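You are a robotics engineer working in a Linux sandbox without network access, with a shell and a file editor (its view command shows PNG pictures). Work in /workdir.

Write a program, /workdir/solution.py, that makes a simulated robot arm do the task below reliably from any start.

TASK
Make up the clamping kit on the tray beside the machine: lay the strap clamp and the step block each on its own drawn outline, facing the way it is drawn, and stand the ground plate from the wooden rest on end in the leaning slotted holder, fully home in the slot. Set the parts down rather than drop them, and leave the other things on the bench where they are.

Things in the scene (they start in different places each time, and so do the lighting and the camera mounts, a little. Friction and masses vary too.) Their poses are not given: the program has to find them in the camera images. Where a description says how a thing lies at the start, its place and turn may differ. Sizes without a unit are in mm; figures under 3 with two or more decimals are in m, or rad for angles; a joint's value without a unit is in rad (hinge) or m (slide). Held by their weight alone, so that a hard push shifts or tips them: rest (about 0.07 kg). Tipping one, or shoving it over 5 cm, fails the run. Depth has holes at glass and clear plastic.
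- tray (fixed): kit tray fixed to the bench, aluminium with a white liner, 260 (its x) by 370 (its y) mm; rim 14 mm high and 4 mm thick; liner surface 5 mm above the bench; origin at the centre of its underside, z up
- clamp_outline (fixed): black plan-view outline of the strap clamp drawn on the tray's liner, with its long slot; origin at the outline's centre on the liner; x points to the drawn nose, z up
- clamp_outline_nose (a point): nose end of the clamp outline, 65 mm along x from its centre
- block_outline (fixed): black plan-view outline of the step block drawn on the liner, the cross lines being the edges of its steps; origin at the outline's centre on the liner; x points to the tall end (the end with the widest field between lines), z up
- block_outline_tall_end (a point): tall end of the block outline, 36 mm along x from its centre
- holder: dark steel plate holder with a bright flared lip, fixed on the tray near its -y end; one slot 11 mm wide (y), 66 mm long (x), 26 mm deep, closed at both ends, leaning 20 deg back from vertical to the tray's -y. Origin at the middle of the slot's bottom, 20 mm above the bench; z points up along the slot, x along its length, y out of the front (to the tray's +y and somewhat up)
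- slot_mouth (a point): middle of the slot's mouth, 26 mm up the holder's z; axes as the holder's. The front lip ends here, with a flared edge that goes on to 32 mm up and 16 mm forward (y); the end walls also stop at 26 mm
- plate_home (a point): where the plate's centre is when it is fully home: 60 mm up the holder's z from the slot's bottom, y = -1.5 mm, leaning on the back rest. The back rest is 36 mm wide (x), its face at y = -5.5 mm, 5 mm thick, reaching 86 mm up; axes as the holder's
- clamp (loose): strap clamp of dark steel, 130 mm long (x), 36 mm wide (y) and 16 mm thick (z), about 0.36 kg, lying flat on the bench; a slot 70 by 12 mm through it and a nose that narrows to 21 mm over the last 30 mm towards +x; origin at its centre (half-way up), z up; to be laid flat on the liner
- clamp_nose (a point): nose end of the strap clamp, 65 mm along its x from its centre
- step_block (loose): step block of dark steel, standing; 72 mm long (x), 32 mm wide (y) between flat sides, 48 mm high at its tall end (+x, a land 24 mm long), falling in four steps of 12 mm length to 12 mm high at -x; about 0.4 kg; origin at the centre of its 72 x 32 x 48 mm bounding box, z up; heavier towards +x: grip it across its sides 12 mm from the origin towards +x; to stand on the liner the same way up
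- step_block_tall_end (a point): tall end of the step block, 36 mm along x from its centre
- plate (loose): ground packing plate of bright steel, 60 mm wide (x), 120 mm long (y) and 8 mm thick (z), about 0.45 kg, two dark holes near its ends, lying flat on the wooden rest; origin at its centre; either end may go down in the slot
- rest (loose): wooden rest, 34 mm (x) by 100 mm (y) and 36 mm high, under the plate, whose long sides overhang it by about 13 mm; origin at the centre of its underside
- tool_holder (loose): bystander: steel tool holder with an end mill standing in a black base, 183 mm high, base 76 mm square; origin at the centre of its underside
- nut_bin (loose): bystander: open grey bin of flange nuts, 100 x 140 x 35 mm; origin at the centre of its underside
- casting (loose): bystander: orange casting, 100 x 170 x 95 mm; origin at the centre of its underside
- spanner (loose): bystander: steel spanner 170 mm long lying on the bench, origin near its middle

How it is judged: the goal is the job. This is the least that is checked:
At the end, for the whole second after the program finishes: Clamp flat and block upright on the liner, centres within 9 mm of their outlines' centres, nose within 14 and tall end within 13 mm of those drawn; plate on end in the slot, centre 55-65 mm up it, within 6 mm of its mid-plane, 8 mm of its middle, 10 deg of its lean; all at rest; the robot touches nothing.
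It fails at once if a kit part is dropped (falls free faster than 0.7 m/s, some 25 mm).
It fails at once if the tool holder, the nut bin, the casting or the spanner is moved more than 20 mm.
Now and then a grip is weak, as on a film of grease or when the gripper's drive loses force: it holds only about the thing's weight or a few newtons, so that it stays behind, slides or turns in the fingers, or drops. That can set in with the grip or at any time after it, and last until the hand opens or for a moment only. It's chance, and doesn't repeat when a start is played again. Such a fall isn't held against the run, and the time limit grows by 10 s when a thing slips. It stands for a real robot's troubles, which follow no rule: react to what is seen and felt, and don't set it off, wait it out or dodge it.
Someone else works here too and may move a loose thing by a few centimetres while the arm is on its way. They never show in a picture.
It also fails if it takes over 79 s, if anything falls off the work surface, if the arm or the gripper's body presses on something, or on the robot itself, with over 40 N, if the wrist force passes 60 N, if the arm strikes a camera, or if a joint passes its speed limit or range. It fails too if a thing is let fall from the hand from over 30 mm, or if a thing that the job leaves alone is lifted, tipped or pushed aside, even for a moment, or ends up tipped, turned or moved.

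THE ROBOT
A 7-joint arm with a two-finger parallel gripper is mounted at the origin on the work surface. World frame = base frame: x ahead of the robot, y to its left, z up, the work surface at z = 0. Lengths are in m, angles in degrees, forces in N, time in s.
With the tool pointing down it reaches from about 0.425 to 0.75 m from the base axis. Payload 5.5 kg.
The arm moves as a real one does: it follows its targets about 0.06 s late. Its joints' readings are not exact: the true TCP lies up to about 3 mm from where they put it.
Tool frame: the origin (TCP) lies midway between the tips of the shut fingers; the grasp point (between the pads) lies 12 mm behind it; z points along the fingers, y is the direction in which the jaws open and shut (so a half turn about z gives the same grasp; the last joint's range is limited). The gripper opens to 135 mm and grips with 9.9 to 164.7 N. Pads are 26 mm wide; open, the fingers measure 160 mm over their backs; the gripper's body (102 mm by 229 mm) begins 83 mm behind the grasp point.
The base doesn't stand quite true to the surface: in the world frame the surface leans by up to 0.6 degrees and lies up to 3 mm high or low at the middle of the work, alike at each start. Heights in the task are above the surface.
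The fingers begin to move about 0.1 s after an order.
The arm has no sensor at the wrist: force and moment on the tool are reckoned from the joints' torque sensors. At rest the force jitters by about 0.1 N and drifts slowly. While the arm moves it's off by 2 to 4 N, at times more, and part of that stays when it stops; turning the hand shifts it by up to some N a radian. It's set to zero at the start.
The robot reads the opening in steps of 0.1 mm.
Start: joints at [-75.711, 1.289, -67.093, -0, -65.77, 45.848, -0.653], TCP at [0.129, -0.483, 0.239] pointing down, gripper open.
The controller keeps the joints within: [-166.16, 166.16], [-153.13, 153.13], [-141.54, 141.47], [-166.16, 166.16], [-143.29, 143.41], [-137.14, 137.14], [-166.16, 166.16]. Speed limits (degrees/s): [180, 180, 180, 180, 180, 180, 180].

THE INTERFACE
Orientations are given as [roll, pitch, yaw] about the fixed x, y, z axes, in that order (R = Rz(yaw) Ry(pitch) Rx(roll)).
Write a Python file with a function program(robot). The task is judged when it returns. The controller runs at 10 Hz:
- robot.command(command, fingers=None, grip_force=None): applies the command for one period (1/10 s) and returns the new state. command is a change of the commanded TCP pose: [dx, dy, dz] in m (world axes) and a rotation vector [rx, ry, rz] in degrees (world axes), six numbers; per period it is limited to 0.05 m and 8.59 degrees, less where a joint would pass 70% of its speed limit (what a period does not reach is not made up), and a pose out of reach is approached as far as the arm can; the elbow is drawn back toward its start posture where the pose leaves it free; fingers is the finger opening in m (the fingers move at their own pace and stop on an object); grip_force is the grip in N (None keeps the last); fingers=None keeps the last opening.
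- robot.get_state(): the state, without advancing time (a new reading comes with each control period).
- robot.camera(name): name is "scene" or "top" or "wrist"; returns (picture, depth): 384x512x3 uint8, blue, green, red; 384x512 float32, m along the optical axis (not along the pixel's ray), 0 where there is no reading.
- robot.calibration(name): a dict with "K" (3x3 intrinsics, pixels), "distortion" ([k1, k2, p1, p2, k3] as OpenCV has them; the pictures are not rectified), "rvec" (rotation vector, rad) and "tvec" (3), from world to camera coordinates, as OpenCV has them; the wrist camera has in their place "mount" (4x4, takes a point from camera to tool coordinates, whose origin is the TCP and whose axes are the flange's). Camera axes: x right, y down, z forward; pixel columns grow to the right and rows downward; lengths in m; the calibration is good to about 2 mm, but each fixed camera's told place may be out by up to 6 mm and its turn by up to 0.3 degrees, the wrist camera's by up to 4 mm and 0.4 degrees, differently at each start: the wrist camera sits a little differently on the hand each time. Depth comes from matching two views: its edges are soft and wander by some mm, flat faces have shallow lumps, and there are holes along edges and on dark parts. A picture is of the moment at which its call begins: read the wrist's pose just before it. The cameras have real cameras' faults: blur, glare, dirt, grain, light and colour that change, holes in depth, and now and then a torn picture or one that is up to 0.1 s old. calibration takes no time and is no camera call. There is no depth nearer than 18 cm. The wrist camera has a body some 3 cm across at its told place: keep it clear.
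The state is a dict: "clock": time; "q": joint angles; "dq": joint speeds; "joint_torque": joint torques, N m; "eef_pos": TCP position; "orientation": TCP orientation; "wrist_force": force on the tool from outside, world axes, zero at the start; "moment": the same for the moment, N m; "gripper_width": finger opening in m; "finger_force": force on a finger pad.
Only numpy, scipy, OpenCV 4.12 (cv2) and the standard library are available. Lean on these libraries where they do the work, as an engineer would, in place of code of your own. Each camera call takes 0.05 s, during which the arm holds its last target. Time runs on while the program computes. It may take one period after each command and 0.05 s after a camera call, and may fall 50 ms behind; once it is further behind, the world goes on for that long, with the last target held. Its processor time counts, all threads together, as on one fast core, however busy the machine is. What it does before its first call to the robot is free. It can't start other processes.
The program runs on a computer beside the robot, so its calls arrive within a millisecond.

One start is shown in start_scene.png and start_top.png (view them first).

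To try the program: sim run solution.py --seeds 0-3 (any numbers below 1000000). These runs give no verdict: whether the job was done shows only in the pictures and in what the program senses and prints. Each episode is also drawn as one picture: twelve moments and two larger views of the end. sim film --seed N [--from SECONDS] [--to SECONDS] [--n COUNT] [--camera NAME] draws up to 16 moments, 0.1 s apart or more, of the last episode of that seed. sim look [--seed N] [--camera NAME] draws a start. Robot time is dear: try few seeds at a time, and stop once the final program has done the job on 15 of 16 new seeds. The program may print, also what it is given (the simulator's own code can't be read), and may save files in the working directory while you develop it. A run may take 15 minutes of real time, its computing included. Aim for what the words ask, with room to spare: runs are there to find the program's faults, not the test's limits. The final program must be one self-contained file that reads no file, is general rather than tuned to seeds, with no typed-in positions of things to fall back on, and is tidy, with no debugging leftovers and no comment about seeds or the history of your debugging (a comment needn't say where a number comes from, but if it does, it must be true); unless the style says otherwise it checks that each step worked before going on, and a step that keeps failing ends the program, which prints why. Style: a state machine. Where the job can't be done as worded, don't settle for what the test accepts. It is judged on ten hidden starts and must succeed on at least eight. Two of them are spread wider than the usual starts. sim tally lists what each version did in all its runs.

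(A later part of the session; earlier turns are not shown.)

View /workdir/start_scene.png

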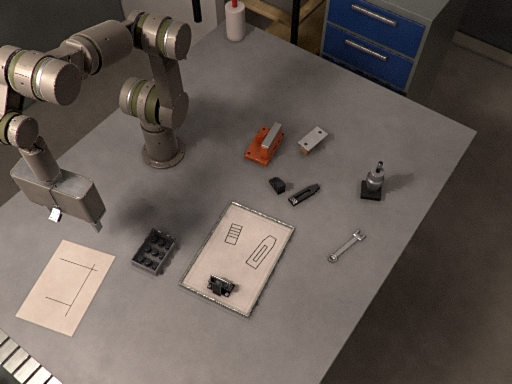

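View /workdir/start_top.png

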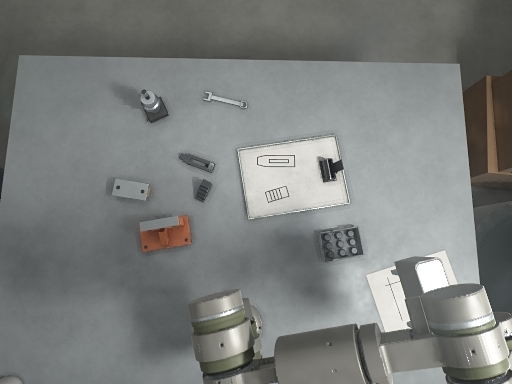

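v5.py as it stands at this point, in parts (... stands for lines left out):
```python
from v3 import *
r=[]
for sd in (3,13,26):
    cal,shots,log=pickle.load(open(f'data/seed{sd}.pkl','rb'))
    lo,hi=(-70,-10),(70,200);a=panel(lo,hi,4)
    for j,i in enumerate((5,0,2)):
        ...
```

```bash
cd /workdir; cat > solution.py <<'E'
"""Make up the clamping kit: clamp and step block on their outlines, plate in its holder.

Everything is found with the wrist camera: height templates give a coarse pose, and a box model
rendered into the depth picture refines it. Grasps and paths are checked against a height map of
all that has been seen. The job itself is the state machine in class Job.
Poses are 4x4 matrices and lengths are in m; the tables of shapes are in mm.
"""
from dataclasses import dataclass, field

import cv2
import numpy as np
from scipy import ndimage, optimize
from scipy.spatial.transform import Rotation

MM = 1e-3
DT = 0.1
UP = np.array([0.0, 0.0, 1.0])
LINER = 5 * MM
TRAY_HALF = np.array([130, 185]) * MM
LEAN = 20.0
GRASP_DEPTH = 12 * MM
MAX_OPENING = 135 * MM
NEAREST_DEPTH = 0.18


class Failure(Exception):
    """The job cannot go on."""


class Lost(Exception):
    """The part is no longer between the fingers."""


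class Bump(Exception):
    """The hand met something where nothing was expected."""


# ---------------------------------------------------------------------------------- geometry

def pose(position=(0, 0, 0), rotation=None):
    T = np.eye(4)
    T[:3, 3] = position
    if rotation is not None:
        T[:3, :3] = rotation
    return T


def turn(axis, degrees):
    return pose(rotation=Rotation.from_euler(axis, degrees, degrees=True).as_matrix())


def shifted(T, offset):
    return pose(offset) @ T


def inv(T):
    return pose(-T[:3, :3].T @ T[:3, 3], T[:3, :3].T)


def apply(T, points):
    return points @ T[:3, :3].T + T[:3, 3]


def unit(v):
    return v / np.linalg.norm(v)


def angle_between(a, b):
    return np.degrees(np.arccos(np.clip(a @ b, -1, 1)))


def gap(A, B):
    """Distance (m) and angle (degrees) between two poses."""
    cosine = (np.trace(A[:3, :3].T @ B[:3, :3]) - 1) / 2
    return np.linalg.norm(A[:3, 3] - B[:3, 3]), np.degrees(np.arccos(np.clip(cosine, -1, 1)))


def near(A, B, distance, degrees):
    d, a = gap(A, B)
    return d <= distance and a <= degrees


def heading(T):
    return np.degrees(np.arctan2(T[1, 0], T[0, 0]))


def shortest_turn(a, b):
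    """The smallest rotation that takes unit vector a to unit vector b."""
    axis = np.cross(a, b)
    return Rotation.from_rotvec(axis / np.sinc(np.radians(angle_between(a, b)) / np.pi))


class Shape:
    """A union of boxes, each given as (x range, y range, z range[, frame]) in mm."""

    def __init__(self, *boxes):
        self.boxes = []
        for box in boxes:
            span = np.array(box[:3], float) * MM
            frame = box[3] if len(box) > 3 else np.eye(4)
            self.boxes.append((frame @ pose(span.mean(1)), np.ptp(span, axis=1) / 2))
        signs = np.array(np.meshgrid([-1, 1], [-1, 1], [-1, 1])).reshape(3, -1).T
        self.corners = np.vstack([apply(T, signs * half) for T, half in self.boxes])

    def cast(self, origin, rays):
        """Ray parameter of the first hit (inf for none); rays is 3 x N, in the shape's frame."""
        first = np.full(rays.shape[1], np.inf, np.float32)
        for T, half in self.boxes:
            start = T[:3, :3].T @ (origin - T[:3, 3])
            slowness = 1 / (T[:3, :3].T.astype(np.float32) @ rays + np.float32(1e-9))
            a = (-half - start).astype(np.float32)[:, None] * slowness
            b = (half - start).astype(np.float32)[:, None] * slowness
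            enter, leave = np.minimum(a, b).max(0), np.maximum(a, b).min(0)
            np.minimum(first, enter, out=first, where=enter < leave)
        return first

    def contains(self, points, margin):
        return np.any([(np.abs(apply(inv(T), points)) < half + margin).all(1)
                       for T, half in self.boxes], axis=0)

    def skin(self, spacing):
        """Points spread over the faces of the boxes."""
        points = []
        for T, half in self.boxes:
            axes = [np.linspace(-1, 1, int(np.ceil(2 * h / spacing)) + 1) for h in half]
            grid = np.array(np.meshgrid(*axes)).reshape(3, -1).T
            points.append(apply(T, grid[np.abs(grid).max(1) == 1] * half))
        return np.vstack(points)


# The holder's frame as seen from the bench below its origin, and the flare in the holder's frame.
HOLDER_ON_BENCH = pose([0, 0, 20 * MM]) @ turn("x", LEAN)
FLARE_FRAME = pose([0, 8 * MM, 24.5 * MM]) @ turn("x", 42)
HOLDER = Shape(((-18, 18), (-10.5, -5.5), (26, 86)),
               ((-38, 38), (-10.5, -5.5), (-4, 26)),
               ((-38, 38), (5.5, 10.5), (-4, 26)),
               ((-38, -33), (-5.5, 5.5), (-4, 26)),
               ((33, 38), (-5.5, 5.5), (-4, 26)),
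               ((-38, 38), (0, 11), (-1.5, 1.5), FLARE_FRAME),
               ((-39, 39), (-26, 21), (5, 11), inv(HOLDER_ON_BENCH)))
CLAMP = Shape(((-65, -45), (-18, 18), (-8, 8)),
              ((-45, 25), (-18, -6), (-8, 8)),
              ((-45, 25), (6, 18), (-8, 8)),
              ((25, 35), (-18, 18), (-8, 8)),
              ((35, 50), (-15, 15), (-8, 8)),
              ((50, 65), (-10.5, 10.5), (-8, 8)))
BLOCK = Shape(((12, 36), (-16, 16), (-24, 24)),
              *[((-12 * i, 12 - 12 * i), (-16, 16), (-24, 15 - 9 * i)) for i in range(4)])
PLATE = Shape(((-30, 30), (-60, 60), (-4, 4)))
HAND_BODY = Shape(((-51, 51), (-115, 115), (-200, -95)),
                  ((51, 100), (-35, 10), (-215, -175)),
                  ((-55, 55), (-55, 55), (-470, -200)))
HAND_BODY_POINTS = HAND_BODY.skin(10 * MM)

CLAMP_LINES = [[(-65, -18), (35, -18), (65, -10.5), (65, 10.5), (35, 18), (-65, 18), (-65, -18)],
               [(-45, -6), (25, -6), (25, 6), (-45, 6), (-45, -6)]]
BLOCK_LINES = [[(-36, -16), (36, -16), (36, 16), (-36, 16), (-36, -16)],
               *[[(x, -16), (x, 16)] for x in (-24, -12, 0, 12)]]


def fingers(opening):
    """The two fingers in the tool frame; they thicken towards their roots."""
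    inner = opening / 2 / MM
    return Shape(*[((-13, 13), (side * inner, side * (inner + thickness)), reach)
                   for side in (-1, 1) for thickness, reach in ((12.5, (-55, 0)), (24, (-95, -55)))])


def hand_points(opening):
    return np.vstack([fingers(opening).skin(6 * MM), HAND_BODY_POINTS])


# -------------------------------------------------------------------------------- perception

class View:
    """One depth and colour picture with its camera pose, its points and the bench plane."""

    def __init__(self, picture, depth, K, rays, camera, hidden=None, tray=None):
        self.picture, self.K, self.rays, self.camera, self.tray = picture, K, rays, camera, tray
        self.valid = depth > 0 if hidden is None else (depth > 0) & ~hidden
        self.depth = np.where(self.valid, depth, 0).astype(np.float32)
        smooth = cv2.medianBlur(self.depth, 3)
        relief = cv2.morphologyEx(smooth, cv2.MORPH_GRADIENT, np.ones((3, 3)))
        # Points on soft depth edges lie in mid-air and are not solid.
        self.solid = self.valid & (smooth > 0) & (relief < 5 * MM + 5 * smooth / K[0, 0])
        self.points = cv2.transform(rays * smooth[..., None], camera[:3])
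        self.plane = self._fit_bench()
        self.height = cv2.transform(self.points, np.array([[-self.plane[0], -self.plane[1], 1,
                                                            -self.plane[2]]]))
        self.normal = unit(np.array([-self.plane[0], -self.plane[1], 1]))

    def _fit_bench(self):
        """Coefficients of z = a x + b y + c; the liner counts as bench raised by its thickness."""
        grid, ok = self.points[::6, ::6].astype(float), self.solid[::6, ::6]
        ok = ok & (np.abs(grid[..., 2]) < 20 * MM)
        if ok.sum() < 100:
            return np.zeros(3)
        pairs = np.vstack([(grid[4:] - grid[:-4])[ok[4:] & ok[:-4]],
                           (grid[:, 4:] - grid[:, :-4])[ok[:, 4:] & ok[:, :-4]]])
        slope = np.zeros(2)
        for limit in (4 * MM, 2.5 * MM, 2.5 * MM):
            flat = np.abs(pairs[:, :2] @ slope - pairs[:, 2]) < limit
            slope = np.linalg.lstsq(pairs[flat, :2], pairs[flat, 2], rcond=None)[0]
        points = grid[ok]
        z = points[:, 2] - self.floor_height(points)
        A = np.c_[points[:, :2], np.ones(len(z))]
        plane = np.r_[slope, np.percentile(z - points[:, :2] @ slope, 30)]
        for limit in (2.5 * MM, 2 * MM, 2 * MM):
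            flat = np.abs(A @ plane - z) < limit
            plane = np.linalg.lstsq(A[flat], z[flat], rcond=None)[0]
        return plane

    def floor_height(self, points):
        return floor_height(self.tray, points)

    def on_bench(self, xy, yaw=0.0):
        """The frame that stands on the bench at xy, turned by yaw."""
        origin = [xy[0], xy[1], self.plane @ [xy[0], xy[1], 1]]
        return pose(origin, shortest_turn(UP, self.normal).as_matrix()) @ turn("z", yaw)

    def project(self, points):
        local = apply(inv(self.camera), points)
        depth = np.maximum(local[:, 2], 1 * MM)
        return local[:, :2] / depth[:, None] * np.diag(self.K)[:2] + self.K[:2, 2], local[:, 2]


def floor_height(tray, points):
    """Height above the bench of what things lie on: the liner in the tray, else nothing."""
    if tray is None:
        return np.zeros(len(points))
    return LINER * (np.abs((points[:, :2] - tray[:2, 3]) @ tray[:2, :2]) < TRAY_HALF).all(1)


def fit(view, shape, start, freedoms, axes=None, rounds=10):
    """Refine a pose by rendering the shape into the depth picture.

    freedoms picks from shifts along (0-2) and turns about (3-5) the columns of axes.
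    Returns the pose and the share of the shape and its fringe that agrees with the picture.
    """
    axes = np.eye(3) if axes is None else axes
    pixels, ranges = view.project(apply(start, shape.corners))
    scale = view.K[0, 0] / max(ranges.mean(), 0.1)
    low = np.maximum(pixels.min(0) - 10 * MM * scale, 0).astype(int)
    high = np.minimum(pixels.max(0) + 10 * MM * scale, view.depth.shape[::-1]).astype(int)
    if ranges.min() < 0.05 or (high - low).min() < 20:
        return start, 0.0
    stride = int(np.ceil(np.sqrt(np.prod(high - low) / 9000)))
    window = np.s_[low[1]:high[1]:stride, low[0]:high[0]:stride]
    size = view.depth[window].shape
    eye = view.camera[:3, 3]
    rays = view.rays[window].reshape(-1, 3) @ view.camera[:3, :3].T
    floor = view.on_bench(eye)[:3, 3] + UP * view.floor_height(start[None, :3, 3])
    to_floor = (floor - eye) @ view.normal / np.minimum(rays @ view.normal, -1e-3)
    backdrop = np.minimum(to_floor, ranges.max() + 25 * MM).astype(np.float32).reshape(size)
    rays = np.ascontiguousarray(rays.T, np.float32)

    def blur(image):
        return cv2.GaussianBlur(image, (5, 5), 1.0)

    def render(T):
        back = inv(T)
        hits = shape.cast(apply(back, eye), back[:3, :3].astype(np.float32) @ rays)
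        return np.minimum(hits.reshape(size), backdrop)

    def moved(T, step):
        full = np.zeros(6)
        full[freedoms] = step
        spin = Rotation.from_rotvec(axes @ full[3:] / lever).as_matrix()
        return pose(T[:3, 3] + axes @ full[:3], spin @ T[:3, :3])

    lever = np.abs(shape.corners).max()
    valid = view.valid[window].astype(np.float32)
    cover = blur(valid)
    seen = blur(np.minimum(view.depth[window], backdrop) * valid) / np.maximum(cover, 1e-3)
    usable = cover > 0.6
    probe = 0.6 * stride / scale
    wander = 1.0 * MM * scale / stride
    T = start
    for _ in range(rounds):
        sharp = render(T)
        model = blur(sharp)
        noise = np.hypot(1.0 * MM, wander * np.hypot(*np.gradient(model)))
        misfit = (seen - model) / noise
        weight = (usable / (1 + (misfit / 2) ** 2)).ravel()
        J = np.array([(blur(render(moved(T, e)) - render(moved(T, -e))) / noise).ravel()
                      for e in probe * np.eye(len(freedoms))]) / (2 * probe)
        damping = np.eye(len(freedoms)) * 10 / MM ** 2
        step = np.linalg.solve((J * weight) @ J.T + damping, J @ (weight * misfit.ravel()))
        T = moved(T, 1.3 * step)
        if np.abs(step).max() < 0.12 * MM:
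            break
    body = sharp < backdrop
    if (body & usable).sum() < max(0.2 * (body & (sharp > NEAREST_DEPTH)).sum(), 60):
        return T, 0.0
    fringe = ndimage.binary_dilation(body, iterations=max(int(3 * MM * scale / stride), 1))
    return T, float(np.mean(np.abs(misfit[fringe & usable]) < 3))


class Template:
    """Heights of a shape lying in one way, sampled over its footprint and a ring around it."""

    def __init__(self, shape, lying, support=None, slack=0.0):
        """support is the height of the shape's frame; by default the shape touches the floor."""
        corners = apply(lying, shape.corners)
        self.shape, self.slack = shape, slack
        self.lying = shifted(lying, UP * (-corners[:, 2].min() if support is None else support))
        low, high = corners.min(0)[:2] - 14 * MM, corners.max(0)[:2] + 14 * MM
        grid = np.mgrid[low[0]:high[0]:MM, low[1]:high[1]:MM]
        xy = grid.reshape(2, -1).T
        back, eye = inv(self.lying), 10 * UP
        rays = back[:3, :3] @ (np.c_[xy, np.zeros(len(xy))] - eye).T
        hits = shape.cast(apply(back, eye), rays.astype(np.float32))
        top = np.where(np.isfinite(hits), 10 * (1 - hits), 0).reshape(grid.shape[1:])
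        body = top > 0
        inside = ndimage.distance_transform_edt(body).ravel()
        outside = ndimage.distance_transform_edt(~body).ravel()
        even = (ndimage.morphological_gradient(top, 5) < 16 * MM).ravel()
        rng = np.random.default_rng(0)
        on = rng.choice(np.flatnonzero((inside > 3) & (inside < 12) & even), 60, replace=False)
        off = rng.choice(np.flatnonzero((outside > 4) & (outside < 9)), 50, replace=False)
        anchor = np.argmax(np.minimum(inside, 8) * even * top.ravel()
                           - 0.01 * np.linalg.norm(xy, axis=1))
        self.anchor, self.anchor_height = xy[anchor], top.ravel()[anchor]
        self.offsets = xy[np.r_[on, off]] - self.anchor
        self.heights = np.r_[top.ravel()[on], np.zeros(len(off))].astype(np.float32)
        self.ring_limit = max(0.7 * np.median(top[body]), 6 * MM)


class Relief:
    """A view's heights above bench or liner on a grid, for matching templates."""
    CELL = 2 * MM

    def __init__(self, view):
        self.view = view
        keep = view.solid & (view.height > -20 * MM) & (view.depth < 0.9)
        points = view.points[keep]
        heights = (view.height[keep] - view.floor_height(points)).astype(np.float32)
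        self.origin = view.camera[:2, 3] - 0.9
        cells = ((points[:, :2] - self.origin) / self.CELL).round().astype(int).clip(80, 820)
        self.grid = np.full((900, 900), -1, np.float32)
        np.maximum.at(self.grid, (cells[:, 0], cells[:, 1]), heights)

    def _misfit(self, template, cells, yaws):
        c, s = np.cos(np.radians(yaws))[:, None], np.sin(np.radians(yaws))[:, None]
        x, y = template.offsets.T / self.CELL
        offsets = np.rint(c * x - s * y) * 900 + np.rint(s * x + c * y)
        seen = self.grid.ravel()[(cells @ [900, 1])[:, None, None] + offsets.astype(int)]
        on = template.heights > 0
        above = np.where(on, 7 * MM + template.slack, template.ring_limit).astype(np.float32)
        below = np.where(on, 6 * MM, 1.0).astype(np.float32)
        excess = seen - template.heights
        loss = np.minimum(np.maximum(excess / above, -excess / below) ** 2, 1)
        return np.where(seen < -0.5, np.where(on, 0.5, 0.2).astype(np.float32), loss).mean(2)

    def match(self, template, around=None, radius=None, count=2):
        """The best few distinct (misfit, pose) of the template."""
        excess = self.grid[::2, ::2] - template.anchor_height
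        cells = 2 * np.argwhere((excess > -4 * MM) & (excess < 5 * MM + template.slack))
        if around is not None:
            cells = cells[np.linalg.norm(cells * self.CELL + self.origin - around[:2], axis=1) < radius]
        if len(cells) == 0:
            return []
        cells = cells[::len(cells) // 1200 + 1]
        yaws = np.arange(0, 360, 10.0)
        coarse = self._misfit(template, cells, yaws)
        block = np.mgrid[-2:3, -2:3].reshape(2, -1).T
        found = []
        for _ in range(count):
            i, j = np.unravel_index(coarse.argmin(), coarse.shape)
            fine_yaws = yaws[j] + np.arange(-8, 9, 2.0)
            fine = self._misfit(template, cells[i] + block, fine_yaws)
            k, m = np.unravel_index(fine.argmin(), fine.shape)
            xy = (cells[i] + block[k]) * self.CELL + self.origin
            T = self.view.on_bench(xy, fine_yaws[m]) @ pose([*-template.anchor, 0]) @ template.lying
            found.append((fine[k, m], shifted(T, UP * self.view.floor_height(T[None, :3, 3]))))
            close = np.linalg.norm(cells - cells[i], axis=1) * self.CELL < 60 * MM
            coarse[np.ix_(close, np.abs((yaws - yaws[j] + 180) % 360 - 180) < 45)] = 1
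        return found


def locate(view, templates, around=None, radius=None, freedoms=(0, 1, 2, 5), tries=2):
    """The best (pose, agreement) of any of the templates in the view, or (None, 0)."""
    relief = Relief(view)
    guesses = sorted(((misfit, T, template) for template in templates
                      for misfit, T in relief.match(template, around, radius)), key=lambda g: g[0])
    best, best_merit = (None, 0.0), 0.0
    for misfit, T, template in guesses[:tries]:
        if misfit > min(0.36, guesses[0][0] + 0.08):
            break
        T, agreement = fit(view, template.shape, T, list(freedoms))
        if agreement - misfit > best_merit:
            best, best_merit = (T, agreement), agreement - misfit
    return best


def find_tray(view, holder):
    """The tray's pose from its rim, starting from the holder; None if the rim does not show."""
    rim = view.points[view.valid & (view.height > 9 * MM) & (view.height < 17 * MM)][::2, :2]
    base = holder @ inv(HOLDER_ON_BENCH)
    guess = np.r_[apply(base, np.array([0, 125 * MM, 0]))[:2], np.radians(heading(base))]

    def local(p):
        return (rim - p[:2]) @ turn("z", np.degrees(p[2]))[:2, :2]

    def off_rim(p):
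        return (np.abs(local(p)) - (TRAY_HALF - 2 * MM)).max(1)

    rim = rim[np.abs(off_rim(guess)) < 30 * MM]
    if len(rim) < 200:
        return None
    for scale in (8 * MM, 2 * MM):
        guess = optimize.least_squares(off_rim, guess, loss="cauchy", f_scale=scale, max_nfev=15).x
    sides = np.abs(np.abs(local(guess)) - (TRAY_HALF - 2 * MM)) < 4 * MM
    return view.on_bench(guess[:2], np.degrees(guess[2])) if sides.sum(0).min() > 60 else None


def line_points(lines):
    return np.vstack([np.linspace(a, b, int(np.hypot(b[0] - a[0], b[1] - a[1])), endpoint=False)
                      for line in lines for a, b in zip(line, line[1:])])


def ink_map(view, tray):
    """How much darker than its surroundings the liner is, on a 1 mm grid in the tray's frame."""
    half = np.rint(TRAY_HALF / MM).astype(int) - 8
    y, x = np.mgrid[-half[1]:half[1] + 1, -half[0]:half[0] + 1] * MM
    liner = view.on_bench(tray[:2, 3], heading(tray)) @ pose(UP * LINER)
    pixels = view.project(apply(liner, np.c_[x.ravel(), y.ravel(), np.zeros(x.size)]))[0]
    pixels = pixels.reshape(*x.shape, 2).astype(np.float32)
    grey = cv2.cvtColor(view.picture, cv2.COLOR_BGR2GRAY).astype(np.float32)
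    grey = cv2.GaussianBlur(cv2.remap(grey, pixels, None, cv2.INTER_LINEAR), (0, 0), 0.7)
    paper = cv2.morphologyEx(grey, cv2.MORPH_CLOSE, np.ones((9, 9)))
    raised = (view.valid & (view.height > LINER + 4 * MM)).astype(np.uint8)
    covered = cv2.remap(raised, pixels, None, cv2.INTER_NEAREST, borderValue=1)
    ink = (paper - grey) / (paper + 5) * (cv2.dilate(covered, np.ones((7, 7))) == 0)
    return np.minimum(ink, np.percentile(ink, 99)), liner, half


def find_outline(ink, liner, half, lines):
    """Pose on the liner of a drawn outline, and its correlation with the ink."""
    points = line_points(lines)
    reach = int(np.linalg.norm(points, axis=1).max() / 2) + 5
    small = cv2.GaussianBlur(ink, (0, 0), 2.0)[::2, ::2]
    small = cv2.copyMakeBorder(small, reach, reach, reach, reach, cv2.BORDER_CONSTANT)

    def placed(p):
        c, s = np.cos(np.radians(p[2])), np.sin(np.radians(p[2]))
        return points @ [[c, s], [-s, c]] + p[:2]

    guesses = []
    for yaw in range(0, 180, 5):
        drawing = np.zeros((2 * reach + 1,) * 2, np.float32)
        x, y = np.rint(placed(np.array([0, 0, yaw])) / 2 + reach).astype(int).T
        drawing[y, x] = 1
        drawing = cv2.GaussianBlur(drawing, (0, 0), 1.0)
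        drawing -= cv2.GaussianBlur(drawing, (0, 0), 2.5)
        for end, template in ((0, drawing), (180, drawing[::-1, ::-1].copy())):
            _, peak, _, spot = cv2.minMaxLoc(cv2.matchTemplate(small, template, cv2.TM_CCORR))
            guesses.append((peak, 2 * spot[0], 2 * spot[1], yaw + end))
    soft = cv2.GaussianBlur(ink, (0, 0), 1.0)

    def darkness(p):
        return ndimage.map_coordinates(soft, placed(p).T[::-1], order=1)

    def refine(p):
        simplex = np.vstack([p, p + 1.5 * np.eye(3)])
        return optimize.minimize(lambda q: -darkness(q).mean(), p, method="Nelder-Mead",
                                 options=dict(initial_simplex=simplex, xatol=0.05, fatol=1))

    first = np.array(max(guesses)[1:], float)
    best = min(refine(first), refine(first + [0, 0, 180]), key=lambda r: r.fun).x
    along = darkness(best)
    inked = np.mean(along > max(0.4 * np.percentile(along, 70), 2.5 * np.median(soft)))
    return liner @ pose([*(best[:2] - half) * MM, 0]) @ turn("z", best[2]), inked


class Obstacles:
    """Points of everything that stands on the bench, kept up to date by each view."""
    CELL = 3 * MM
    ORIGIN = np.array([-0.3, -1.0])
    SIZE = (480, 670)

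    def __init__(self):
        self.points = np.zeros((0, 4))  # x, y, z and height above the bench
        self.tray = None
        self.maps = {}

    def _set(self, points):
        self.points, self.maps = points, {}

    def update(self, view, lowest=5.5 * MM):
        """Drop the points that the view sees through, and add those that it shows."""
        pixels, ranges = view.project(self.points[:, :3])
        free = cv2.erode(cv2.medianBlur(view.depth, 3), np.ones((3, 3)))
        free = ndimage.map_coordinates(free, pixels.T[::-1], order=0)
        kept = self.points[(ranges < NEAREST_DEPTH) | (free < ranges + 5 * MM)]
        new = view.solid & (view.height > lowest) & (view.height < 0.2)
        points = np.vstack([np.c_[view.points[new], view.height[new]], kept])
        points = points[points[:, 3] - floor_height(self.tray, points) > 5.5 * MM]
        voxels = np.floor(points[:, :3] / self.CELL).astype(np.int64) @ [1 << 24, 1 << 12, 1]
        self._set(points[np.unique(voxels, return_index=True)[1]])

    def without(self, shape, T):
        others = Obstacles()
        others.tray = self.tray
        others.points = self.points[~shape.contains(apply(inv(T), self.points[:, :3]), 6 * MM)]
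        return others

    def add(self, points, bench):
        self._set(np.vstack([self.points, np.c_[points, points[:, 2] - bench]]))

    def _cells(self, points):
        cells = ((points[:, :2] - self.ORIGIN) / self.CELL).astype(int)
        return cells[:, 0].clip(0, self.SIZE[0] - 1), cells[:, 1].clip(0, self.SIZE[1] - 1)

    def _map(self, margin):
        if 0 not in self.maps:
            # Only the tool holder is this tall; its thin end mill may not show in depth.
            mill = (self.points[:, 3] > 0.115) & (floor_height(self.tray, self.points) == 0)
            top = self.points[:, 2] + mill * np.maximum(0.185 - self.points[:, 3], 0)
            self.maps[0] = np.full(self.SIZE, -1, np.float32)
            np.maximum.at(self.maps[0], self._cells(self.points), top.astype(np.float32))
        if margin not in self.maps:
            size = 2 * round(margin / self.CELL) + 1
            disc = cv2.getStructuringElement(cv2.MORPH_ELLIPSE, (size, size))
            self.maps[margin] = cv2.dilate(self.maps[0], disc)
        return self.maps[margin]

    def headroom(self, points, margin):
        """Least height of the points over whatever is within margin of them, seen from above."""
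        return (points[:, 2] - self._map(margin)[self._cells(points)]).min()


# ------------------------------------------------------------------------------------ motion

def tilt_and_spin(T):
    """Split a tool pose into its tilt from straight down and the last joint's angle, roughly."""
    tilt = shortest_turn(-UP, T[:3, 2])
    yaw = heading(tilt.inv().as_matrix() @ T[:3, :3])
    return tilt.as_rotvec(), (np.degrees(np.arctan2(T[1, 3], T[0, 3])) - yaw) % 360 - 180


def tool_pose(position, spin=0.0, tilt=(0, 0, 0)):
    yaw = np.degrees(np.arctan2(position[1], position[0])) + 180 - spin
    down = Rotation.from_euler("xz", [180, yaw], degrees=True)
    return pose(position, (Rotation.from_rotvec(tilt) * down).as_matrix())


def reachable(T):
    """Whether the wrist is within the arm's comfortable span and the last joint within range."""
    wrist = T[:3, 3] - 0.415 * T[:3, 2]
    tilt, spin = tilt_and_spin(T)
    tilt = np.degrees(np.linalg.norm(tilt))
    return (np.hypot(*wrist[:2]) > 0.30 and np.linalg.norm(wrist - 0.279 * UP) < 0.84
            and tilt < 66 and abs(spin) < 155 - 0.5 * tilt)


def between(A, B, count):
    """Poses on the straight line from A to B that never turn the last joint past its range."""
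    (tilt_a, spin_a), (tilt_b, spin_b) = tilt_and_spin(A), tilt_and_spin(B)
    return [tool_pose(A[:3, 3] + s * (B[:3, 3] - A[:3, 3]), spin_a + s * (spin_b - spin_a),
                      tilt_a + s * (tilt_b - tilt_a)) for s in np.linspace(0, 1, count)]


def upper_hull(values):
    """The lowest concave profile over evenly spaced values."""
    hull = []
    for i, v in enumerate(values):
        while len(hull) > 1 and ((v - values[hull[-2]]) * (hull[-1] - hull[-2])
                                 >= (values[hull[-1]] - values[hull[-2]]) * (i - hull[-2])):
            hull.pop()
        hull.append(i)
    return np.interp(np.arange(len(values)), hull, values[hull])


class Arm:
    """Moves the tool, and watches the force and the grip while it does."""

    def __init__(self, robot):
        self.robot = robot
        self.state = robot.get_state()
        self.target = self.tool
        self.opening, self.grip_force = MAX_OPENING, 30.0
        self.held_width = None

    @property
    def tool(self):
        rotation = Rotation.from_euler("xyz", self.state["orientation"], degrees=True)
        return pose(self.state["eef_pos"], rotation.as_matrix())

    @property
    def force(self):
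        return np.array(self.state["wrist_force"])

    @property
    def width(self):
        return self.state["gripper_width"]

    def step(self, T=None):
        T = self.target if T is None else T
        spin = Rotation.from_matrix(T[:3, :3] @ self.target[:3, :3].T).as_rotvec(degrees=True)
        self.state = self.robot.command([*(T[:3, 3] - self.target[:3, 3]), *spin],
                                        fingers=self.opening, grip_force=self.grip_force)
        self.target = T
        if self.held_width is not None and self.width < self.held_width - 6 * MM:
            self.held_width = None
            raise Lost

    def settle(self):
        """Wait until the tool has stood still for a period, as a picture may be that old."""
        for _ in range(8):
            before = self.tool
            self.step()
            if near(before, self.tool, 0.7 * MM, 0.15):
                break
        if not near(self.tool, self.target, 8 * MM, 2):
            self.target = self.tool

    def follow(self, path, speed):
        """Run along a list of poses with a trapezoid of speed."""
        ramp = 0.3 if self.held_width is None else 0.4
        positions = np.array([T[:3, 3] for T in path])
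        rotations = Rotation.from_matrix([T[:3, :3] for T in path])
        turns = rotations[1:] * rotations[:-1].inv()
        spans = np.maximum(np.linalg.norm(np.diff(positions, axis=0), axis=1) / speed,
                           np.degrees(turns.magnitude()) / 75)
        marks = np.r_[0, np.cumsum(spans + 1e-6)]
        count, pace = 0, np.zeros(1)
        while pace.sum() * DT < marks[-1]:
            count += 1
            middles = (np.arange(count) + 0.5) * DT
            pace = np.minimum(np.minimum(middles, middles[::-1]) / ramp, 1)
        forces = [self.force] * 2
        for mark in np.cumsum(pace) / pace.sum() * marks[-1]:
            i = min(np.searchsorted(marks, mark) - 1, len(spans) - 1)
            s = (mark - marks[i]) / (marks[i + 1] - marks[i])
            rotation = Rotation.from_rotvec(s * turns[i].as_rotvec()) * rotations[i]
            self.step(pose(positions[i] + s * (positions[i + 1] - positions[i]), rotation.as_matrix()))
            forces.append(self.force)
            if np.linalg.norm(forces[-1] - forces[-3]) > 18:
                self.step(shifted(self.tool, 3 * MM * unit(forces[-1] - forces[-3])))
                raise Bump

    def move(self, T, speed=0.25):
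        self.follow([self.target, T], speed)

    def feel(self, direction, distance, speed):
        """Advance slowly until something resists; returns whether it did."""
        start, rest = self.target, self.force
        count = max(int(np.ceil(distance / (speed * DT))), 1)
        for i in range(1, count + 2):
            self.step(shifted(start, direction * distance * min(i / count, 1)))
            push = self.force - rest
            if -push @ direction > 7 or np.linalg.norm(push) > 16:
                # The servo winds up against a stop, so the target is taken back to the tool.
                lead = (self.target[:3, 3] - self.tool[:3, 3]) @ direction
                self.step(shifted(self.target, -direction * (lead + 0.3 * MM)))
                return True
        return False

    def set_fingers(self, opening):
        """Open or close, and wait until the fingers are there or have stopped on something."""
        self.opening, self.held_width = opening, None
        for i in range(15):
            before = self.width
            self.step()
            if abs(self.width - opening) < 2 * MM or (i > 1 and abs(self.width - before) < 0.3 * MM):
                break


class Eyes:
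    """The cameras. The wrist camera's told place is corrected from where it sees the fingers."""

    def __init__(self, robot, arm):
        self.robot, self.arm = robot, arm
        self.told = {name: robot.calibration(name) for name in ("wrist", "top")}
        self.mount = np.array(self.told["wrist"]["mount"], float)
        pixels = np.mgrid[:384, :512][::-1].transpose(1, 2, 0).reshape(-1, 1, 2).astype(np.float32)
        self.rays = {}
        for name, told in self.told.items():
            xy = cv2.undistortPoints(pixels, np.array(told["K"]), np.array(told["distortion"]))
            self.rays[name] = np.dstack([xy.reshape(384, 512, 2), np.ones((384, 512), np.float32)])

    def calibrate(self):
        """Shift the mount so that the pads are symmetric and their edges where they belong."""
        depth = self.robot.camera("wrist")[1]
        close = (depth > 0) & (depth < 0.22)
        x, y, z = apply(self.mount, self.rays["wrist"][close] * depth[close][:, None]).T
        beyond = np.abs(y) - self.arm.width / 2
        pads = (z < -12 * MM) & (np.abs(x) < 6 * MM) & (np.abs(beyond) < 6 * MM)
        left, right = pads & (y < 0), pads & (y > 0)
        if min(left.sum(), right.sum()) < 50:
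            return False
        sideways = (np.median(y[left]) + np.median(y[right])) / 2
        beyond = np.abs(y - sideways) - self.arm.width / 2
        edges = (z < -12 * MM) & (x > 5 * MM) & (beyond > 4 * MM) & (beyond < 9 * MM)
        if edges.sum() < 50:
            return False
        self.mount = shifted(self.mount, [13 * MM - np.median(x[edges]), -sideways, 0])
        return True

    def top(self):
        told = self.told["top"]
        picture, depth = self.robot.camera("top")
        camera = inv(pose(np.ravel(told["tvec"]), cv2.Rodrigues(np.array(told["rvec"]))[0]))
        points = cv2.transform(self.rays["top"] * depth[..., None], camera[:3])
        arm = cv2.dilate(((depth > 0) & (points[..., 2] > 0.21)).astype(np.uint8), np.ones((15, 15)))
        hidden = (arm > 0) | (np.hypot(points[..., 0], points[..., 1]) < 0.2)
        return View(picture, depth, np.array(told["K"]), self.rays["top"], camera, hidden)

    def wrist(self, tray):
        self.arm.settle()
        tool = self.arm.tool
        picture, depth = self.robot.camera("wrist")
        K = np.array(self.told["wrist"]["K"])
        hand = np.zeros(depth.shape, np.uint8)
        front = Shape(((-51, 51), (-115, 115), (-130, -95)))
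        for corners in np.vstack([fingers(self.arm.width).corners, front.corners]).reshape(-1, 8, 3):
            pixels = apply(inv(self.mount), corners) @ K.T
            cv2.fillConvexPoly(hand, cv2.convexHull((pixels[:, :2] / pixels[:, 2:]).astype(np.int32)), 1)
        hidden = cv2.dilate(hand, np.ones((13, 13))) > 0
        return View(picture, depth, K, self.rays["wrist"], tool @ self.mount, hidden, tray)


# ---------------------------------------------------------------------------- parts and grasps

@dataclass(eq=False)
class Part:
    name: str
    shape: Shape
    symmetries: list  # turns that leave the shape as it is
    grips: list  # (jaw axis, width, grasp point, cost) in the part's frame
    usual: list  # templates of how it lies at the start
    fallen: list  # templates of how it may lie after a fall
    lines: list = None  # its outline, if it goes on one
    goal: np.ndarray = None
    pose: np.ndarray = None
    agreement: float = 0.0
    done: bool = False
    skin: np.ndarray = field(init=False)

    def __post_init__(self):
        self.skin = self.shape.skin(8 * MM)

    def nearest_goal(self, T):
        return min((self.goal @ S for S in self.symmetries), key=lambda G: gap(G, T)[1])


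def make_parts():
    def grips(axis, width, points):
        return [(axis, width * MM, np.array(point) * MM, cost) for point, cost in points]

    def fallen(shape, *ways):
        return [Template(shape, way, slack=14 * MM) for way in ways]

    flat = np.eye(4)
    block = Part("block", BLOCK, [flat],
                 grips(1, 32, [((12, 0, 11), 0), ((20, 0, 11), 0.8), ((4, 0, 4), 0.8)])
                 + grips(0, 72, [((0, 0, -18), 4)]),
                 [Template(BLOCK, flat)],
                 fallen(BLOCK, flat, turn("x", 90), turn("x", -90), turn("y", -90)), BLOCK_LINES)
    clamp = Part("clamp", CLAMP, [flat, turn("x", 180)],
                 grips(1, 36, [((-2.5 + dx, 0, 0), abs(dx) / 12) for dx in (0, -12, 12, -24, 24)]),
                 [Template(CLAMP, flat)], fallen(CLAMP, flat), CLAMP_LINES)
    plate = Part("plate", PLATE, [flat] + [turn(axis, 180) for axis in "xyz"],
                 grips(0, 60, [((0, dy, 0), abs(dy) / 12) for dy in (0, -10, 10, -20, 20)]),
                 [Template(PLATE, flat, support=40 * MM)], fallen(PLATE, flat))
    return [block, clamp, plate]


@dataclass
class Grasp:
    tool: np.ndarray
    axis: int
    width: float
    opening: float
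    force: float
    goal: np.ndarray
    margin: float


LOOK_BACK = 0.09
MARGINS = ((18 * MM, 0.0), (12 * MM, 0.5), (6 * MM, 1.5), (3 * MM, 4.0), (0, 9.0))
TIP_CORNERS = np.array([[x, y, 0] for x in (-13 * MM, 13 * MM) for y in (-1, 1)])


def backed(T, distance):
    return shifted(T, -distance * T[:3, 2])


def grasp_candidates(part, floor, spin_now):
    """Every (cost, pick pose, place pose, goal, grip) within the arm's reach."""
    top = apply(part.pose, part.shape.corners)[:, 2].max()
    underside = apply(part.goal, part.shape.corners)[:, 2].min()
    for grip in part.grips:
        axis, width, point, grip_cost = grip
        if abs(part.pose[2, axis]) > 0.5:
            continue
        tips = TIP_CORNERS * [1, width / 2 + 12 * MM, 1]
        for jaw in (part.pose[:3, axis], -part.pose[:3, axis]):
            down = unit(jaw * jaw[2] - UP)
            level = pose(apply(part.pose, point), np.c_[np.cross(jaw, down), jaw, down])
            for tilt in range(-60, 61, 10):
                pick = level @ turn("y", tilt) @ pose(UP * GRASP_DEPTH)
                bite = min(4 * MM, (top - floor) / 4)
                pick = shifted(pick, -down * max(floor + bite - apply(pick, tips)[:, 2].min(), 0))
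                if not reachable(pick):
                    continue
                for goal in (part.goal @ S for S in part.symmetries):
                    place = goal @ inv(part.pose) @ pick
                    if place[2, 2] > -0.4:
                        continue
                    if part.lines is None:
                        # The camera must face the front of the holder, the fingers clear its mouth.
                        front = part.goal[:3, 2]
                        if (place[:3, 0] @ front < 0.2 or place[:3, 2] @ front > -0.3
                                or apply(inv(part.goal) @ place, tips)[:, 1].max() > 24 * MM):
                            continue
                    else:
                        raise_by = max(underside + 1.5 * MM - apply(place, tips)[:, 2].min(), 0)
                        place = shifted(place, UP * raise_by)
                    if not reachable(place):
                        continue
                    final = part.pose @ inv(goal) @ place
                    spins = tilt_and_spin(final)[1], tilt_and_spin(place)[1]
                    tilts = np.array([tilt, angle_between(place[:3, 2], -UP)])
                    cost = (grip_cost + np.sum((tilts / 35) ** 2)
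                            + (abs(spins[0] - spin_now) + abs(spins[1] - spins[0])) / 150)
                    yield cost, final, place, goal, grip


def plan_grasp(part, obstacles, floor, spin_now):
    """The grasp that best trades clearance against tilt, off-centre hold and travel, or None."""
    others = obstacles.without(part.shape, part.pose)
    best, best_cost, hands = None, np.inf, {}
    for cost, pick, place, goal, grip in sorted(grasp_candidates(part, floor, spin_now),
                                                key=lambda c: c[0]):
        if cost >= best_cost:
            break
        axis, width, _, grip_cost = grip
        for spare, spare_cost in ((24 * MM, 0.0), (12 * MM, 0.8)):
            opening = width + spare
            if opening not in hands:
                hands[opening] = hand_points(opening)
            body = apply(pick, HAND_BODY.corners)
            swept = np.vstack([apply(backed(pick, s * LOOK_BACK), hands[opening])
                               for s in (0, 0.3, 0.65, 1)] + [apply(place, HAND_BODY_POINTS)])
            for margin, margin_cost in MARGINS:
                if cost + spare_cost + margin_cost >= best_cost or body[:, 2].min() < floor + 15 * MM:
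                    break
                if others.headroom(swept, margin) > margin / 2:
                    best_cost = cost + spare_cost + margin_cost
                    force = 35 + 12 * min(grip_cost, 3)
                    best = Grasp(pick, axis, width, opening, force, goal, margin)
                    break
    return best


# ------------------------------------------------------------------------------------ the job

class Job:
    """The state machine: each state is a method that acts, checks and names the next state."""
    GOOD_FIT = 0.72
    PATIENCE = 4
    HOVER = 20 * MM
    STATIONS = (-32, -4, 18, 38)  # bearings from the base, degrees, that cover the arm's reach

    def __init__(self, robot, parts, holder_template):
        self.arm = Arm(robot)
        self.eyes = Eyes(robot, self.arm)
        self.parts, self.holder_template = parts, holder_template
        self.obstacles = Obstacles()
        self.stations = list(self.STATIONS)
        self.setbacks = {}
        self.tray = self.holder = self.view = None
        self.part = self.grasp = self.in_hand = self.lost_at = None

    def run(self):
        state = self.calibrate
        while state is not None:
            try:
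                state = state()
            except Lost:
                self.setback("the part slipped out of the fingers")
                state = self.give_way
            except Bump:
                self.setback("the hand bumped into something")
                state = self.give_way

    def say(self, text):
        print(f"{self.arm.state['clock']:5.1f} s  {text}")

    def setback(self, what):
        """Count a step that did not work; too many of one kind end the job."""
        what = what if self.part is None else f"{self.part.name}: {what}"
        self.setbacks[what] = self.setbacks.get(what, 0) + 1
        self.say(what)
        if self.setbacks[what] > self.PATIENCE:
            raise Failure(f"{what}, {self.setbacks[what]} times")

    # Helpers shared by the states.

    def look(self):
        self.view = self.eyes.wrist(self.tray)
        if self.in_hand is None:
            self.obstacles.update(self.view)
        return self.view

    def floor_under(self, T):
        return self.view.on_bench(T[:2, 3])[2, 3] + floor_height(self.tray, T[None, :3, 3])[0]

    def travel(self, goal):
        """Go to a pose, as low as the things on the way allow."""
        arm = self.arm
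        points = hand_points(max(arm.width, arm.opening))
        if self.in_hand is not None:
            points = np.vstack([points, apply(self.in_hand, self.part.skin)])
        distance, angle = gap(arm.target, goal)
        path = between(arm.target, goal, int(max(distance / 0.02, angle / 6)) + 3)
        heights = np.array([T[2, 3] for T in path])
        rooms = []
        for T in path:
            placed = apply(T, points)
            rooms.append(min(self.obstacles.headroom(placed, 18 * MM), placed[:, 2].min()))
        safe = upper_hull(heights + np.maximum(18 * MM - np.array(rooms), 0))
        path = [shifted(T, UP * rise) for T, rise in zip(path, safe - heights)]
        arm.follow([arm.target, *path, goal], 0.42 if self.in_hand is None else 0.3)

    def look_from_above(self, spot, height, spin=0.0):
        """Look at a spot on the bench with open fingers, the spot in the clear part of the picture."""
        bearing = unit(np.r_[spot[:2], 0])
        reach = np.clip(np.hypot(*spot[:2]) + 0.055 - 0.1 * height, 0.42, 0.7)
        self.arm.opening = MAX_OPENING
        self.travel(tool_pose(bearing * reach + UP * height, spin))
        return self.look()

    def visit_station(self, bearing):
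        self.arm.opening = MAX_OPENING
        self.travel(tool_pose(apply(turn("z", bearing), np.array([0.56, 0, 0.38]))))
        return self.look()

    def refit(self, part, view):
        """Confirm a part near where it was last seen, or find it nearby; says whether it was."""
        lying_flat = np.abs(part.pose[2, :3]).max() > np.cos(np.radians(2))
        freedoms = [0, 1, 2, 5] if lying_flat else list(range(6))
        T, agreement = fit(view, part.shape, part.pose, freedoms)
        if agreement < 0.88 or not near(T, part.pose, 6 * MM, 6):
            other = locate(view, part.usual, part.pose[:3, 3], 0.15)
            if other[1] > agreement:
                T, agreement = other
        if agreement >= self.GOOD_FIT:
            part.pose, part.agreement = T, agreement
        return agreement >= self.GOOD_FIT

    def replan(self):
        spin = tilt_and_spin(self.arm.target)[1]
        return plan_grasp(self.part, self.obstacles, self.floor_under(self.part.pose), spin)

    def check_hold(self):
        """Measure how the part sits in the fingers; returns how far it has shifted and turned."""
        view, tool, part = self.look(), self.arm.tool, self.part
        freedoms = [0, 2, 4]
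        T, agreement = fit(view, part.shape, tool @ self.in_hand, freedoms, tool[:3, :3])
        if agreement < 0.8:
            pads = pose(-UP * GRASP_DEPTH)
            starts = [shifted(tool @ pads @ turn("y", angle) @ inv(pads) @ self.in_hand, -UP * sag)
                      for angle in range(-90, 91, 10) for sag in (0, 8 * MM, 16 * MM)]
            trials = [fit(view, part.shape, start, freedoms, tool[:3, :3], 1) for start in starts]
            for start, _ in sorted(trials, key=lambda trial: -trial[1])[:3]:
                other = fit(view, part.shape, start, freedoms, tool[:3, :3], 15)
                if other[1] > agreement + 0.05:
                    T, agreement = other
        if agreement < 0.6:
            self.say(f"{part.name}: cannot make it out in the fingers")
            return 0.0, 0.0
        change = gap(self.in_hand, inv(tool) @ T)
        self.in_hand = inv(tool) @ T
        return change

    def tool_for(self, T):
        return T @ inv(self.in_hand)

    def error_of(self, part):
        """Whether a part is where it belongs, with a text that says how well."""
        if part.lines is None:
            x, y, z = apply(inv(self.holder), part.pose[:3, 3]) / MM
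            angle = gap(part.pose, part.nearest_goal(part.pose))[1]
            return (abs(x) < 6 and abs(y) < 5 and abs(z - 60) < 4 and angle < 7,
                    f"at x {x:.1f}, y {y:.1f}, z {z:.1f} mm in the holder, {angle:.1f} deg off")
        goal = part.nearest_goal(part.pose)
        distance, angle = np.linalg.norm((part.pose - goal)[:2, 3]), gap(part.pose, goal)[1]
        return (distance < 5 * MM and angle < 4.5,
                f"{distance / MM:.1f} mm and {angle:.1f} deg from its outline")

    # States.

    def calibrate(self):
        if not self.eyes.calibrate():
            self.setback("the wrist camera does not show the fingers")
            return self.calibrate
        self.obstacles.update(self.eyes.top(), lowest=30 * MM)
        return self.find_holder

    def find_holder(self):
        if not self.stations:
            raise Failure("the holder was not found")
        view = self.visit_station(self.stations.pop(0))
        self.holder, agreement = locate(view, [self.holder_template])
        return self.read_tray if agreement > 0.6 else self.find_holder

    def read_tray(self):
        middle = apply(self.holder @ inv(HOLDER_ON_BENCH), np.array([0, 0.125, 0]))
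        attempt = self.setbacks.get("the tray and its outlines cannot be read", 0)
        view = self.look_from_above(middle, 0.27 + 0.03 * attempt, 20.0 * attempt * (-1) ** attempt)
        self.tray = self.obstacles.tray = find_tray(view, self.holder)
        if self.tray is not None:
            view = self.look()
            base = self.holder @ inv(HOLDER_ON_BENCH)
            start = view.on_bench(base[:2, 3], heading(self.tray)) @ HOLDER_ON_BENCH
            self.holder, agreement = fit(view, HOLDER, start, [0, 1])
            ink = ink_map(view, self.tray)
            readings = [agreement + 0.2]
            for part in self.parts:
                if part.lines is None:
                    part.goal = self.holder @ pose(UP * 60 * MM) @ turn("x", -90)
                else:
                    outline, inked = find_outline(*ink, part.lines)
                    part.goal = outline @ pose(-UP * part.shape.corners[:, 2].min())
                    readings.append(inked)
            if min(readings) > 0.8:
                return self.survey
        self.setback("the tray and its outlines cannot be read")
        return self.read_tray

    def survey(self):
        """Look along the rest of the bench until every part has been seen."""
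        missing = [part for part in self.parts if part.pose is None]
        if not missing:
            return self.choose
        self.stations = [b for b in self.stations if b > np.degrees(np.arctan2(*self.tray[1::-1, 3])) + 25]
        if not self.stations:
            self.setback(f"the {missing[0].name} is not on the bench")
            self.stations = [b + 9 * len(self.setbacks) for b in self.STATIONS]
            return self.survey
        view = self.visit_station(self.stations.pop(0))
        for part in missing:
            T, agreement = locate(view, part.usual)
            if agreement > self.GOOD_FIT:
                part.pose = T
        return self.survey

    def choose(self):
        """Take the first part that can be gripped with room to spare, else the least cramped."""
        plans = []
        for self.part in (part for part in self.parts if not part.done):
            self.grasp = self.replan()
            if self.grasp is not None:
                if self.grasp.margin >= 6 * MM:
                    return self.approach
                plans.append((self.part, self.grasp))
        if plans:
            self.part, self.grasp = max(plans, key=lambda plan: plan[1].margin)
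            return self.approach
        if all(part.done for part in self.parts):
            return self.inspect
        self.setback("no grasp is clear and within reach")
        self.lost_at = self.part.pose[:3, 3]
        return self.search

    def approach(self):
        """Go to the grasp in two stages, making sure before each that the part is still there."""
        arm, part = self.arm, self.part
        arm.opening, arm.grip_force = self.grasp.opening, self.grasp.force
        self.travel(backed(self.grasp.tool, LOOK_BACK))
        if not self.refit(part, self.look()):
            self.setback("it is not where it was seen")
            self.lost_at = part.pose[:3, 3]
            return self.search
        self.grasp = self.replan()
        if self.grasp is None:
            return self.choose
        if not near(arm.target, backed(self.grasp.tool, LOOK_BACK), 12 * MM, 8):
            self.setback("the grasp had to be changed")
            return self.approach
        arm.opening, arm.grip_force = self.grasp.opening, self.grasp.force
        tool, before = self.grasp.tool, part.pose
        sunk = apply(before, part.shape.corners)[:, 2].max() - apply(tool, fingers(0).corners)[:, 2].min()
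        arm.move(backed(tool, min((sunk + 10 * MM) / -tool[2, 2], LOOK_BACK)))
        if not self.refit(part, self.look()) or not near(part.pose, before, 4 * MM, 4):
            self.setback("it moved as the hand came near")
            return self.approach
        self.grasp.tool = shifted(tool, (part.pose - before)[:3, 3])
        return self.grip

    def grip(self):
        arm, part, grasp = self.arm, self.part, self.grasp
        spare = apply(grasp.tool, fingers(grasp.opening).corners)[:, 2].min() - self.floor_under(part.pose)
        slow = max(5 * MM - spare, 0)
        arm.move(shifted(grasp.tool, UP * slow), 0.1)
        if slow > 0 and arm.feel(-UP, slow, 0.012):
            arm.step(shifted(arm.target, UP * 1 * MM))
        arm.set_fingers(0.0)
        if abs(arm.width - grasp.width) > 4 * MM:
            self.setback("the fingers did not close on its sides")
            arm.set_fingers(grasp.opening)
            self.lost_at = part.pose[:3, 3]
            return self.search
        arm.held_width = arm.width
        # The jaws centre the part and square it up.
        held = inv(arm.tool) @ part.pose
        side = held[:3, grasp.axis]
        square = shortest_turn(side, np.array([0, np.sign(side[1]), 0])).as_matrix()
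        self.in_hand = pose(held[:3, 3] * [1, 0, 1], square @ held[:3, :3])
        self.obstacles = self.obstacles.without(part.shape, part.pose)
        floor = self.floor_under(part.pose)
        if apply(part.pose, part.shape.corners)[:, 2].min() > floor + 20 * MM:
            self.obstacles.add(apply(part.pose, part.skin) - UP * 8 * MM, floor)
        return self.lift

    def lift(self):
        arm, part = self.arm, self.part
        in_slot = part.lines is None and near(part.pose, part.nearest_goal(part.pose), 30 * MM, 20)
        arm.move(shifted(arm.target, self.holder[:3, 2] * 40 * MM if in_slot else UP * self.HOVER), 0.1)
        distance, angle = self.check_hold()
        if (distance > 4 * MM or angle > 5) and not in_slot:
            self.setback("it slides in the fingers")
            return self.put_back
        return self.carry

    def put_back(self):
        """Lower a sliding part where it came from, so as to grip it afresh."""
        self.lower_onto(apply(self.part.pose, self.part.shape.corners)[:, 2].min())
        self.let_go()
        self.lost_at = self.part.pose[:3, 3]
        return self.approach

    def carry(self):
        part = self.part
        if part.lines is None:
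            self.travel(self.tool_for(shifted(self.grasp.goal, self.holder[:3, :3] @ [0, 20 * MM, 62 * MM])))
            return self.insert
        self.travel(self.tool_for(shifted(self.grasp.goal, UP * self.HOVER)))
        return self.set_down

    def lower_onto(self, level):
        """Lower the held part until it is felt to stand; says whether it was."""
        arm = self.arm
        held = np.vstack([apply(self.in_hand, self.part.shape.corners), fingers(arm.width).corners])
        drop = apply(arm.target, held)[:, 2].min() - level
        if drop > 4 * MM:
            arm.move(shifted(arm.target, -UP * (drop - 4 * MM)), 0.05)
        return arm.feel(-UP, min(drop, 4 * MM) + 5 * MM, 0.012)

    def let_go(self):
        arm, part = self.arm, self.part
        part.pose = arm.tool @ self.in_hand
        arm.set_fingers(self.grasp.opening)
        self.in_hand = None
        self.obstacles.add(apply(part.pose, part.skin), self.view.on_bench(part.pose[:2, 3])[2, 3])

    def set_down(self):
        arm, part = self.arm, self.part
        self.check_hold()
        above = self.tool_for(shifted(self.grasp.goal, UP * self.HOVER))
        if not reachable(above):
            above = shifted(arm.target, (self.grasp.goal - arm.tool @ self.in_hand)[:3, 3] * [1, 1, 0])
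        if near(arm.target, above, 4 * MM, 3):
            arm.step(above)
        else:
            self.travel(above)
        if not self.lower_onto(self.floor_under(part.goal)):
            self.check_hold()
            lowest = apply(arm.tool @ self.in_hand, part.shape.corners)[:, 2].min()
            if lowest > self.floor_under(part.goal) + 3 * MM:
                self.setback("it was not felt to touch the liner")
                return self.set_down
        return self.release

    def insert(self):
        """Measure plate and holder in one picture, then slide the plate down the slot."""
        arm, part = self.arm, self.part
        self.check_hold()
        base = self.holder @ inv(HOLDER_ON_BENCH)
        start = self.view.on_bench(base[:2, 3], heading(self.tray)) @ HOLDER_ON_BENCH
        holder, agreement = fit(self.view, HOLDER, start, [0, 1])
        if agreement > 0.4 and near(holder, self.holder, 10 * MM, 3):
            self.holder = holder
        part.goal = self.holder @ pose(UP * 60 * MM) @ turn("x", -90)
        self.grasp.goal = part.nearest_goal(self.grasp.goal)
        home, slot = self.tool_for(self.grasp.goal), self.holder[:3, 2]
        if not near(home, arm.target, 0.1, 6):
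            self.setback("it has turned in the fingers")
            return self.carry
        arm.move(shifted(home, slot * 38 * MM), 0.1)
        arm.step()
        if not arm.feel(-slot, 18 * MM, 0.016) and not arm.feel(-slot, 16 * MM, 0.024):
            arm.feel(-slot, 9 * MM, 0.012)
        if (arm.tool - home)[:3, 3] @ slot < 5 * MM:
            return self.release
        self.setback("it catches on its way into the slot")
        arm.move(shifted(home, slot * 45 * MM), 0.08)
        return self.carry

    def release(self):
        arm, part = self.arm, self.part
        self.let_go()
        away = backed(arm.target, LOOK_BACK)
        others = self.obstacles.without(part.shape, part.pose)
        if others.headroom(apply(away, hand_points(arm.width)), 6 * MM) < 5 * MM:
            away = shifted(arm.target, UP * LOOK_BACK)
        arm.move(away)
        return self.verify

    def verify(self):
        part = self.part
        if not self.refit(part, self.look()):
            self.setback("it is not where it was set down")
            self.lost_at = part.pose[:3, 3]
            return self.search
        part.done, text = self.error_of(part)
        self.say(f"{part.name} {text}")
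        if not part.done:
            self.setback("it is not well placed")
        return self.choose

    def give_way(self):
        """After a slip or a bump: rise clear, and go on with the part or go and look for it."""
        arm = self.arm
        holding = arm.held_width is not None
        self.lost_at = arm.tool[:3, 3]
        if not holding:
            self.in_hand, arm.opening = None, arm.width
        arm.move(shifted(arm.target, UP * (25 * MM if holding else 70 * MM)), 0.15)
        if holding:
            return self.carry
        if self.part is None:
            raise Failure("the hand bumped into something while looking over the bench")
        return self.search

    def search(self):
        """Find a part that has fallen or been moved, however it lies."""
        part = self.part
        for height, spin in ((0.2, 0.0), (0.38, 0.0), (0.3, 70.0), (0.3, -70.0)):
            view = self.look_from_above(self.lost_at, height, spin)
            T, agreement = locate(view, part.usual)
            if agreement < 0.88:
                T, agreement = locate(view, part.usual + part.fallen, self.lost_at, 0.1 + height,
                                      range(6), 4)
            if agreement > self.GOOD_FIT:
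                part.pose = T
                part.done = self.error_of(part)[0]
                return self.choose
        raise Failure(f"the {part.name} cannot be found")

    def inspect(self):
        """Look over the whole kit once more."""
        view = self.look_from_above(self.tray[:3, 3], 0.27, np.clip(tilt_and_spin(self.arm.target)[1], -30, 30))
        for self.part in self.parts:
            part = self.part
            if not self.refit(part, view):
                self.setback("it does not show on the tray")
                part.done, self.lost_at = False, part.pose[:3, 3]
                return self.search
            part.done, text = self.error_of(part)
            self.say(f"{part.name} {text}")
            if not part.done:
                self.setback("it is not well placed")
                return self.choose
        self.say("the kit is complete")
        return None


def program(robot):
    parts = make_parts()
    holder_template = Template(HOLDER, HOLDER_ON_BENCH, support=0.0, slack=4 * MM)
    try:
        Job(robot, parts, holder_template).run()
    except Failure as failure:
        print(f"Giving up: {failure}")
E
cat > off.py <<'E'
import pickle,time,sys,numpy as np,cv2
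import solution as S
from solution import *
class R:
    def __init__(s,cal): s.cal=cal
    def calibration(s,n): return s.cal[n]
    def get_state(s): return s.shot[1]
    def command(s,*a,**k): return s.shot[1]
    def camera(s,n): return s.shot[2],s.shot[3]
def load(sd):
    cal,shots,log=pickle.load(open(f'data/seed{sd}.pkl','rb'))
    r=R(cal);r.shot=shots[3];arm=Arm(r);e=Eyes(r,arm);m=e.mount.copy();ok=e.calibrate()
    def view(i,tray=None):
        r.shot=shots[i];arm.state=shots[i][1];return e.wrist(tray)
    return view,(e.mount-m)[:3,3]*1000,e,r,shots
f=lambda T:None if T is None else np.round(np.r_[T[:3,3]*1000,heading(T)],1)
if __name__=='__main__':
  np.set_printoptions(suppress=True,linewidth=200)
  parts=make_parts();ht=Template(HOLDER,HOLDER_ON_BENCH,support=0.,slack=.004)
  for sd in (3,6,9,11,13,18,26,28):
    view,dm,*_=load(sd);print('seed',sd,'mount',dm.round(2))
    t=time.process_time();v=view(4);t1=time.process_time();H,a=locate(v,[ht]);t2=time.process_time();print(' holder',f(H),round(a,2),'t',round(t1-t,3),round(t2-t1,3))
    if H is None: continue
    tray=find_tray(v,H);t3=time.process_time();print(' tray',f(tray),f(inv(tray)@H),round(t3-t2,3))
    for i in (4,7,8,9):
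        v=view(i,tray);st=v.on_bench((H@inv(HOLDER_ON_BENCH))[:2,3],heading(tray))@HOLDER_ON_BENCH
        T,a=fit(v,HOLDER,st,[0,1]);T2,a2=fit(v,HOLDER,st,[0,1,2,5]);print('   ',i,f(inv(tray)@T),round(a,2),f(inv(T)@T2),round(a2,2))
    v=view(4,tray);t=time.process_time();ink=ink_map(v,tray)
    for p in parts[:2]:
        T,a=find_outline(*ink,p.lines);print(' outline',p.name,f(inv(tray)@T),round(a,2),round(time.process_time()-t,3))
    for p in parts:
        o=[]
        for i in (5,6):
            v=view(i,tray);t=time.process_time();T,a=locate(v,p.usual);o+=[f(T),round(a,2),round(time.process_time()-t,3)]
        print(' ',p.name,*o)
E
OMP_NUM_THREADS=1 OPENBLAS_NUM_THREADS=1 python3 off.py
```

```text
seed 3 mount [0.67 0.58 0.  ]
 holder [ 544.3 -295.1   28.4    2.1] 0.97 t 0.009 0.037
Traceback (most recent call last):
  File "/workdir/off.py", line 24, in <module>
    tray=find_tray(v,H);t3=time.process_time();print(' tray',f(tray),f(inv(tray)@H),round(t3-t2,3))
                                                                       ~~~^^^^^^
  File "/workdir/solution.py", line 57, in inv
    return pose(-T[:3, :3].T @ T[:3, 3], T[:3, :3].T)
                 ~^^^^^^^^
TypeError: 'NoneType' object is not subscriptable
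```

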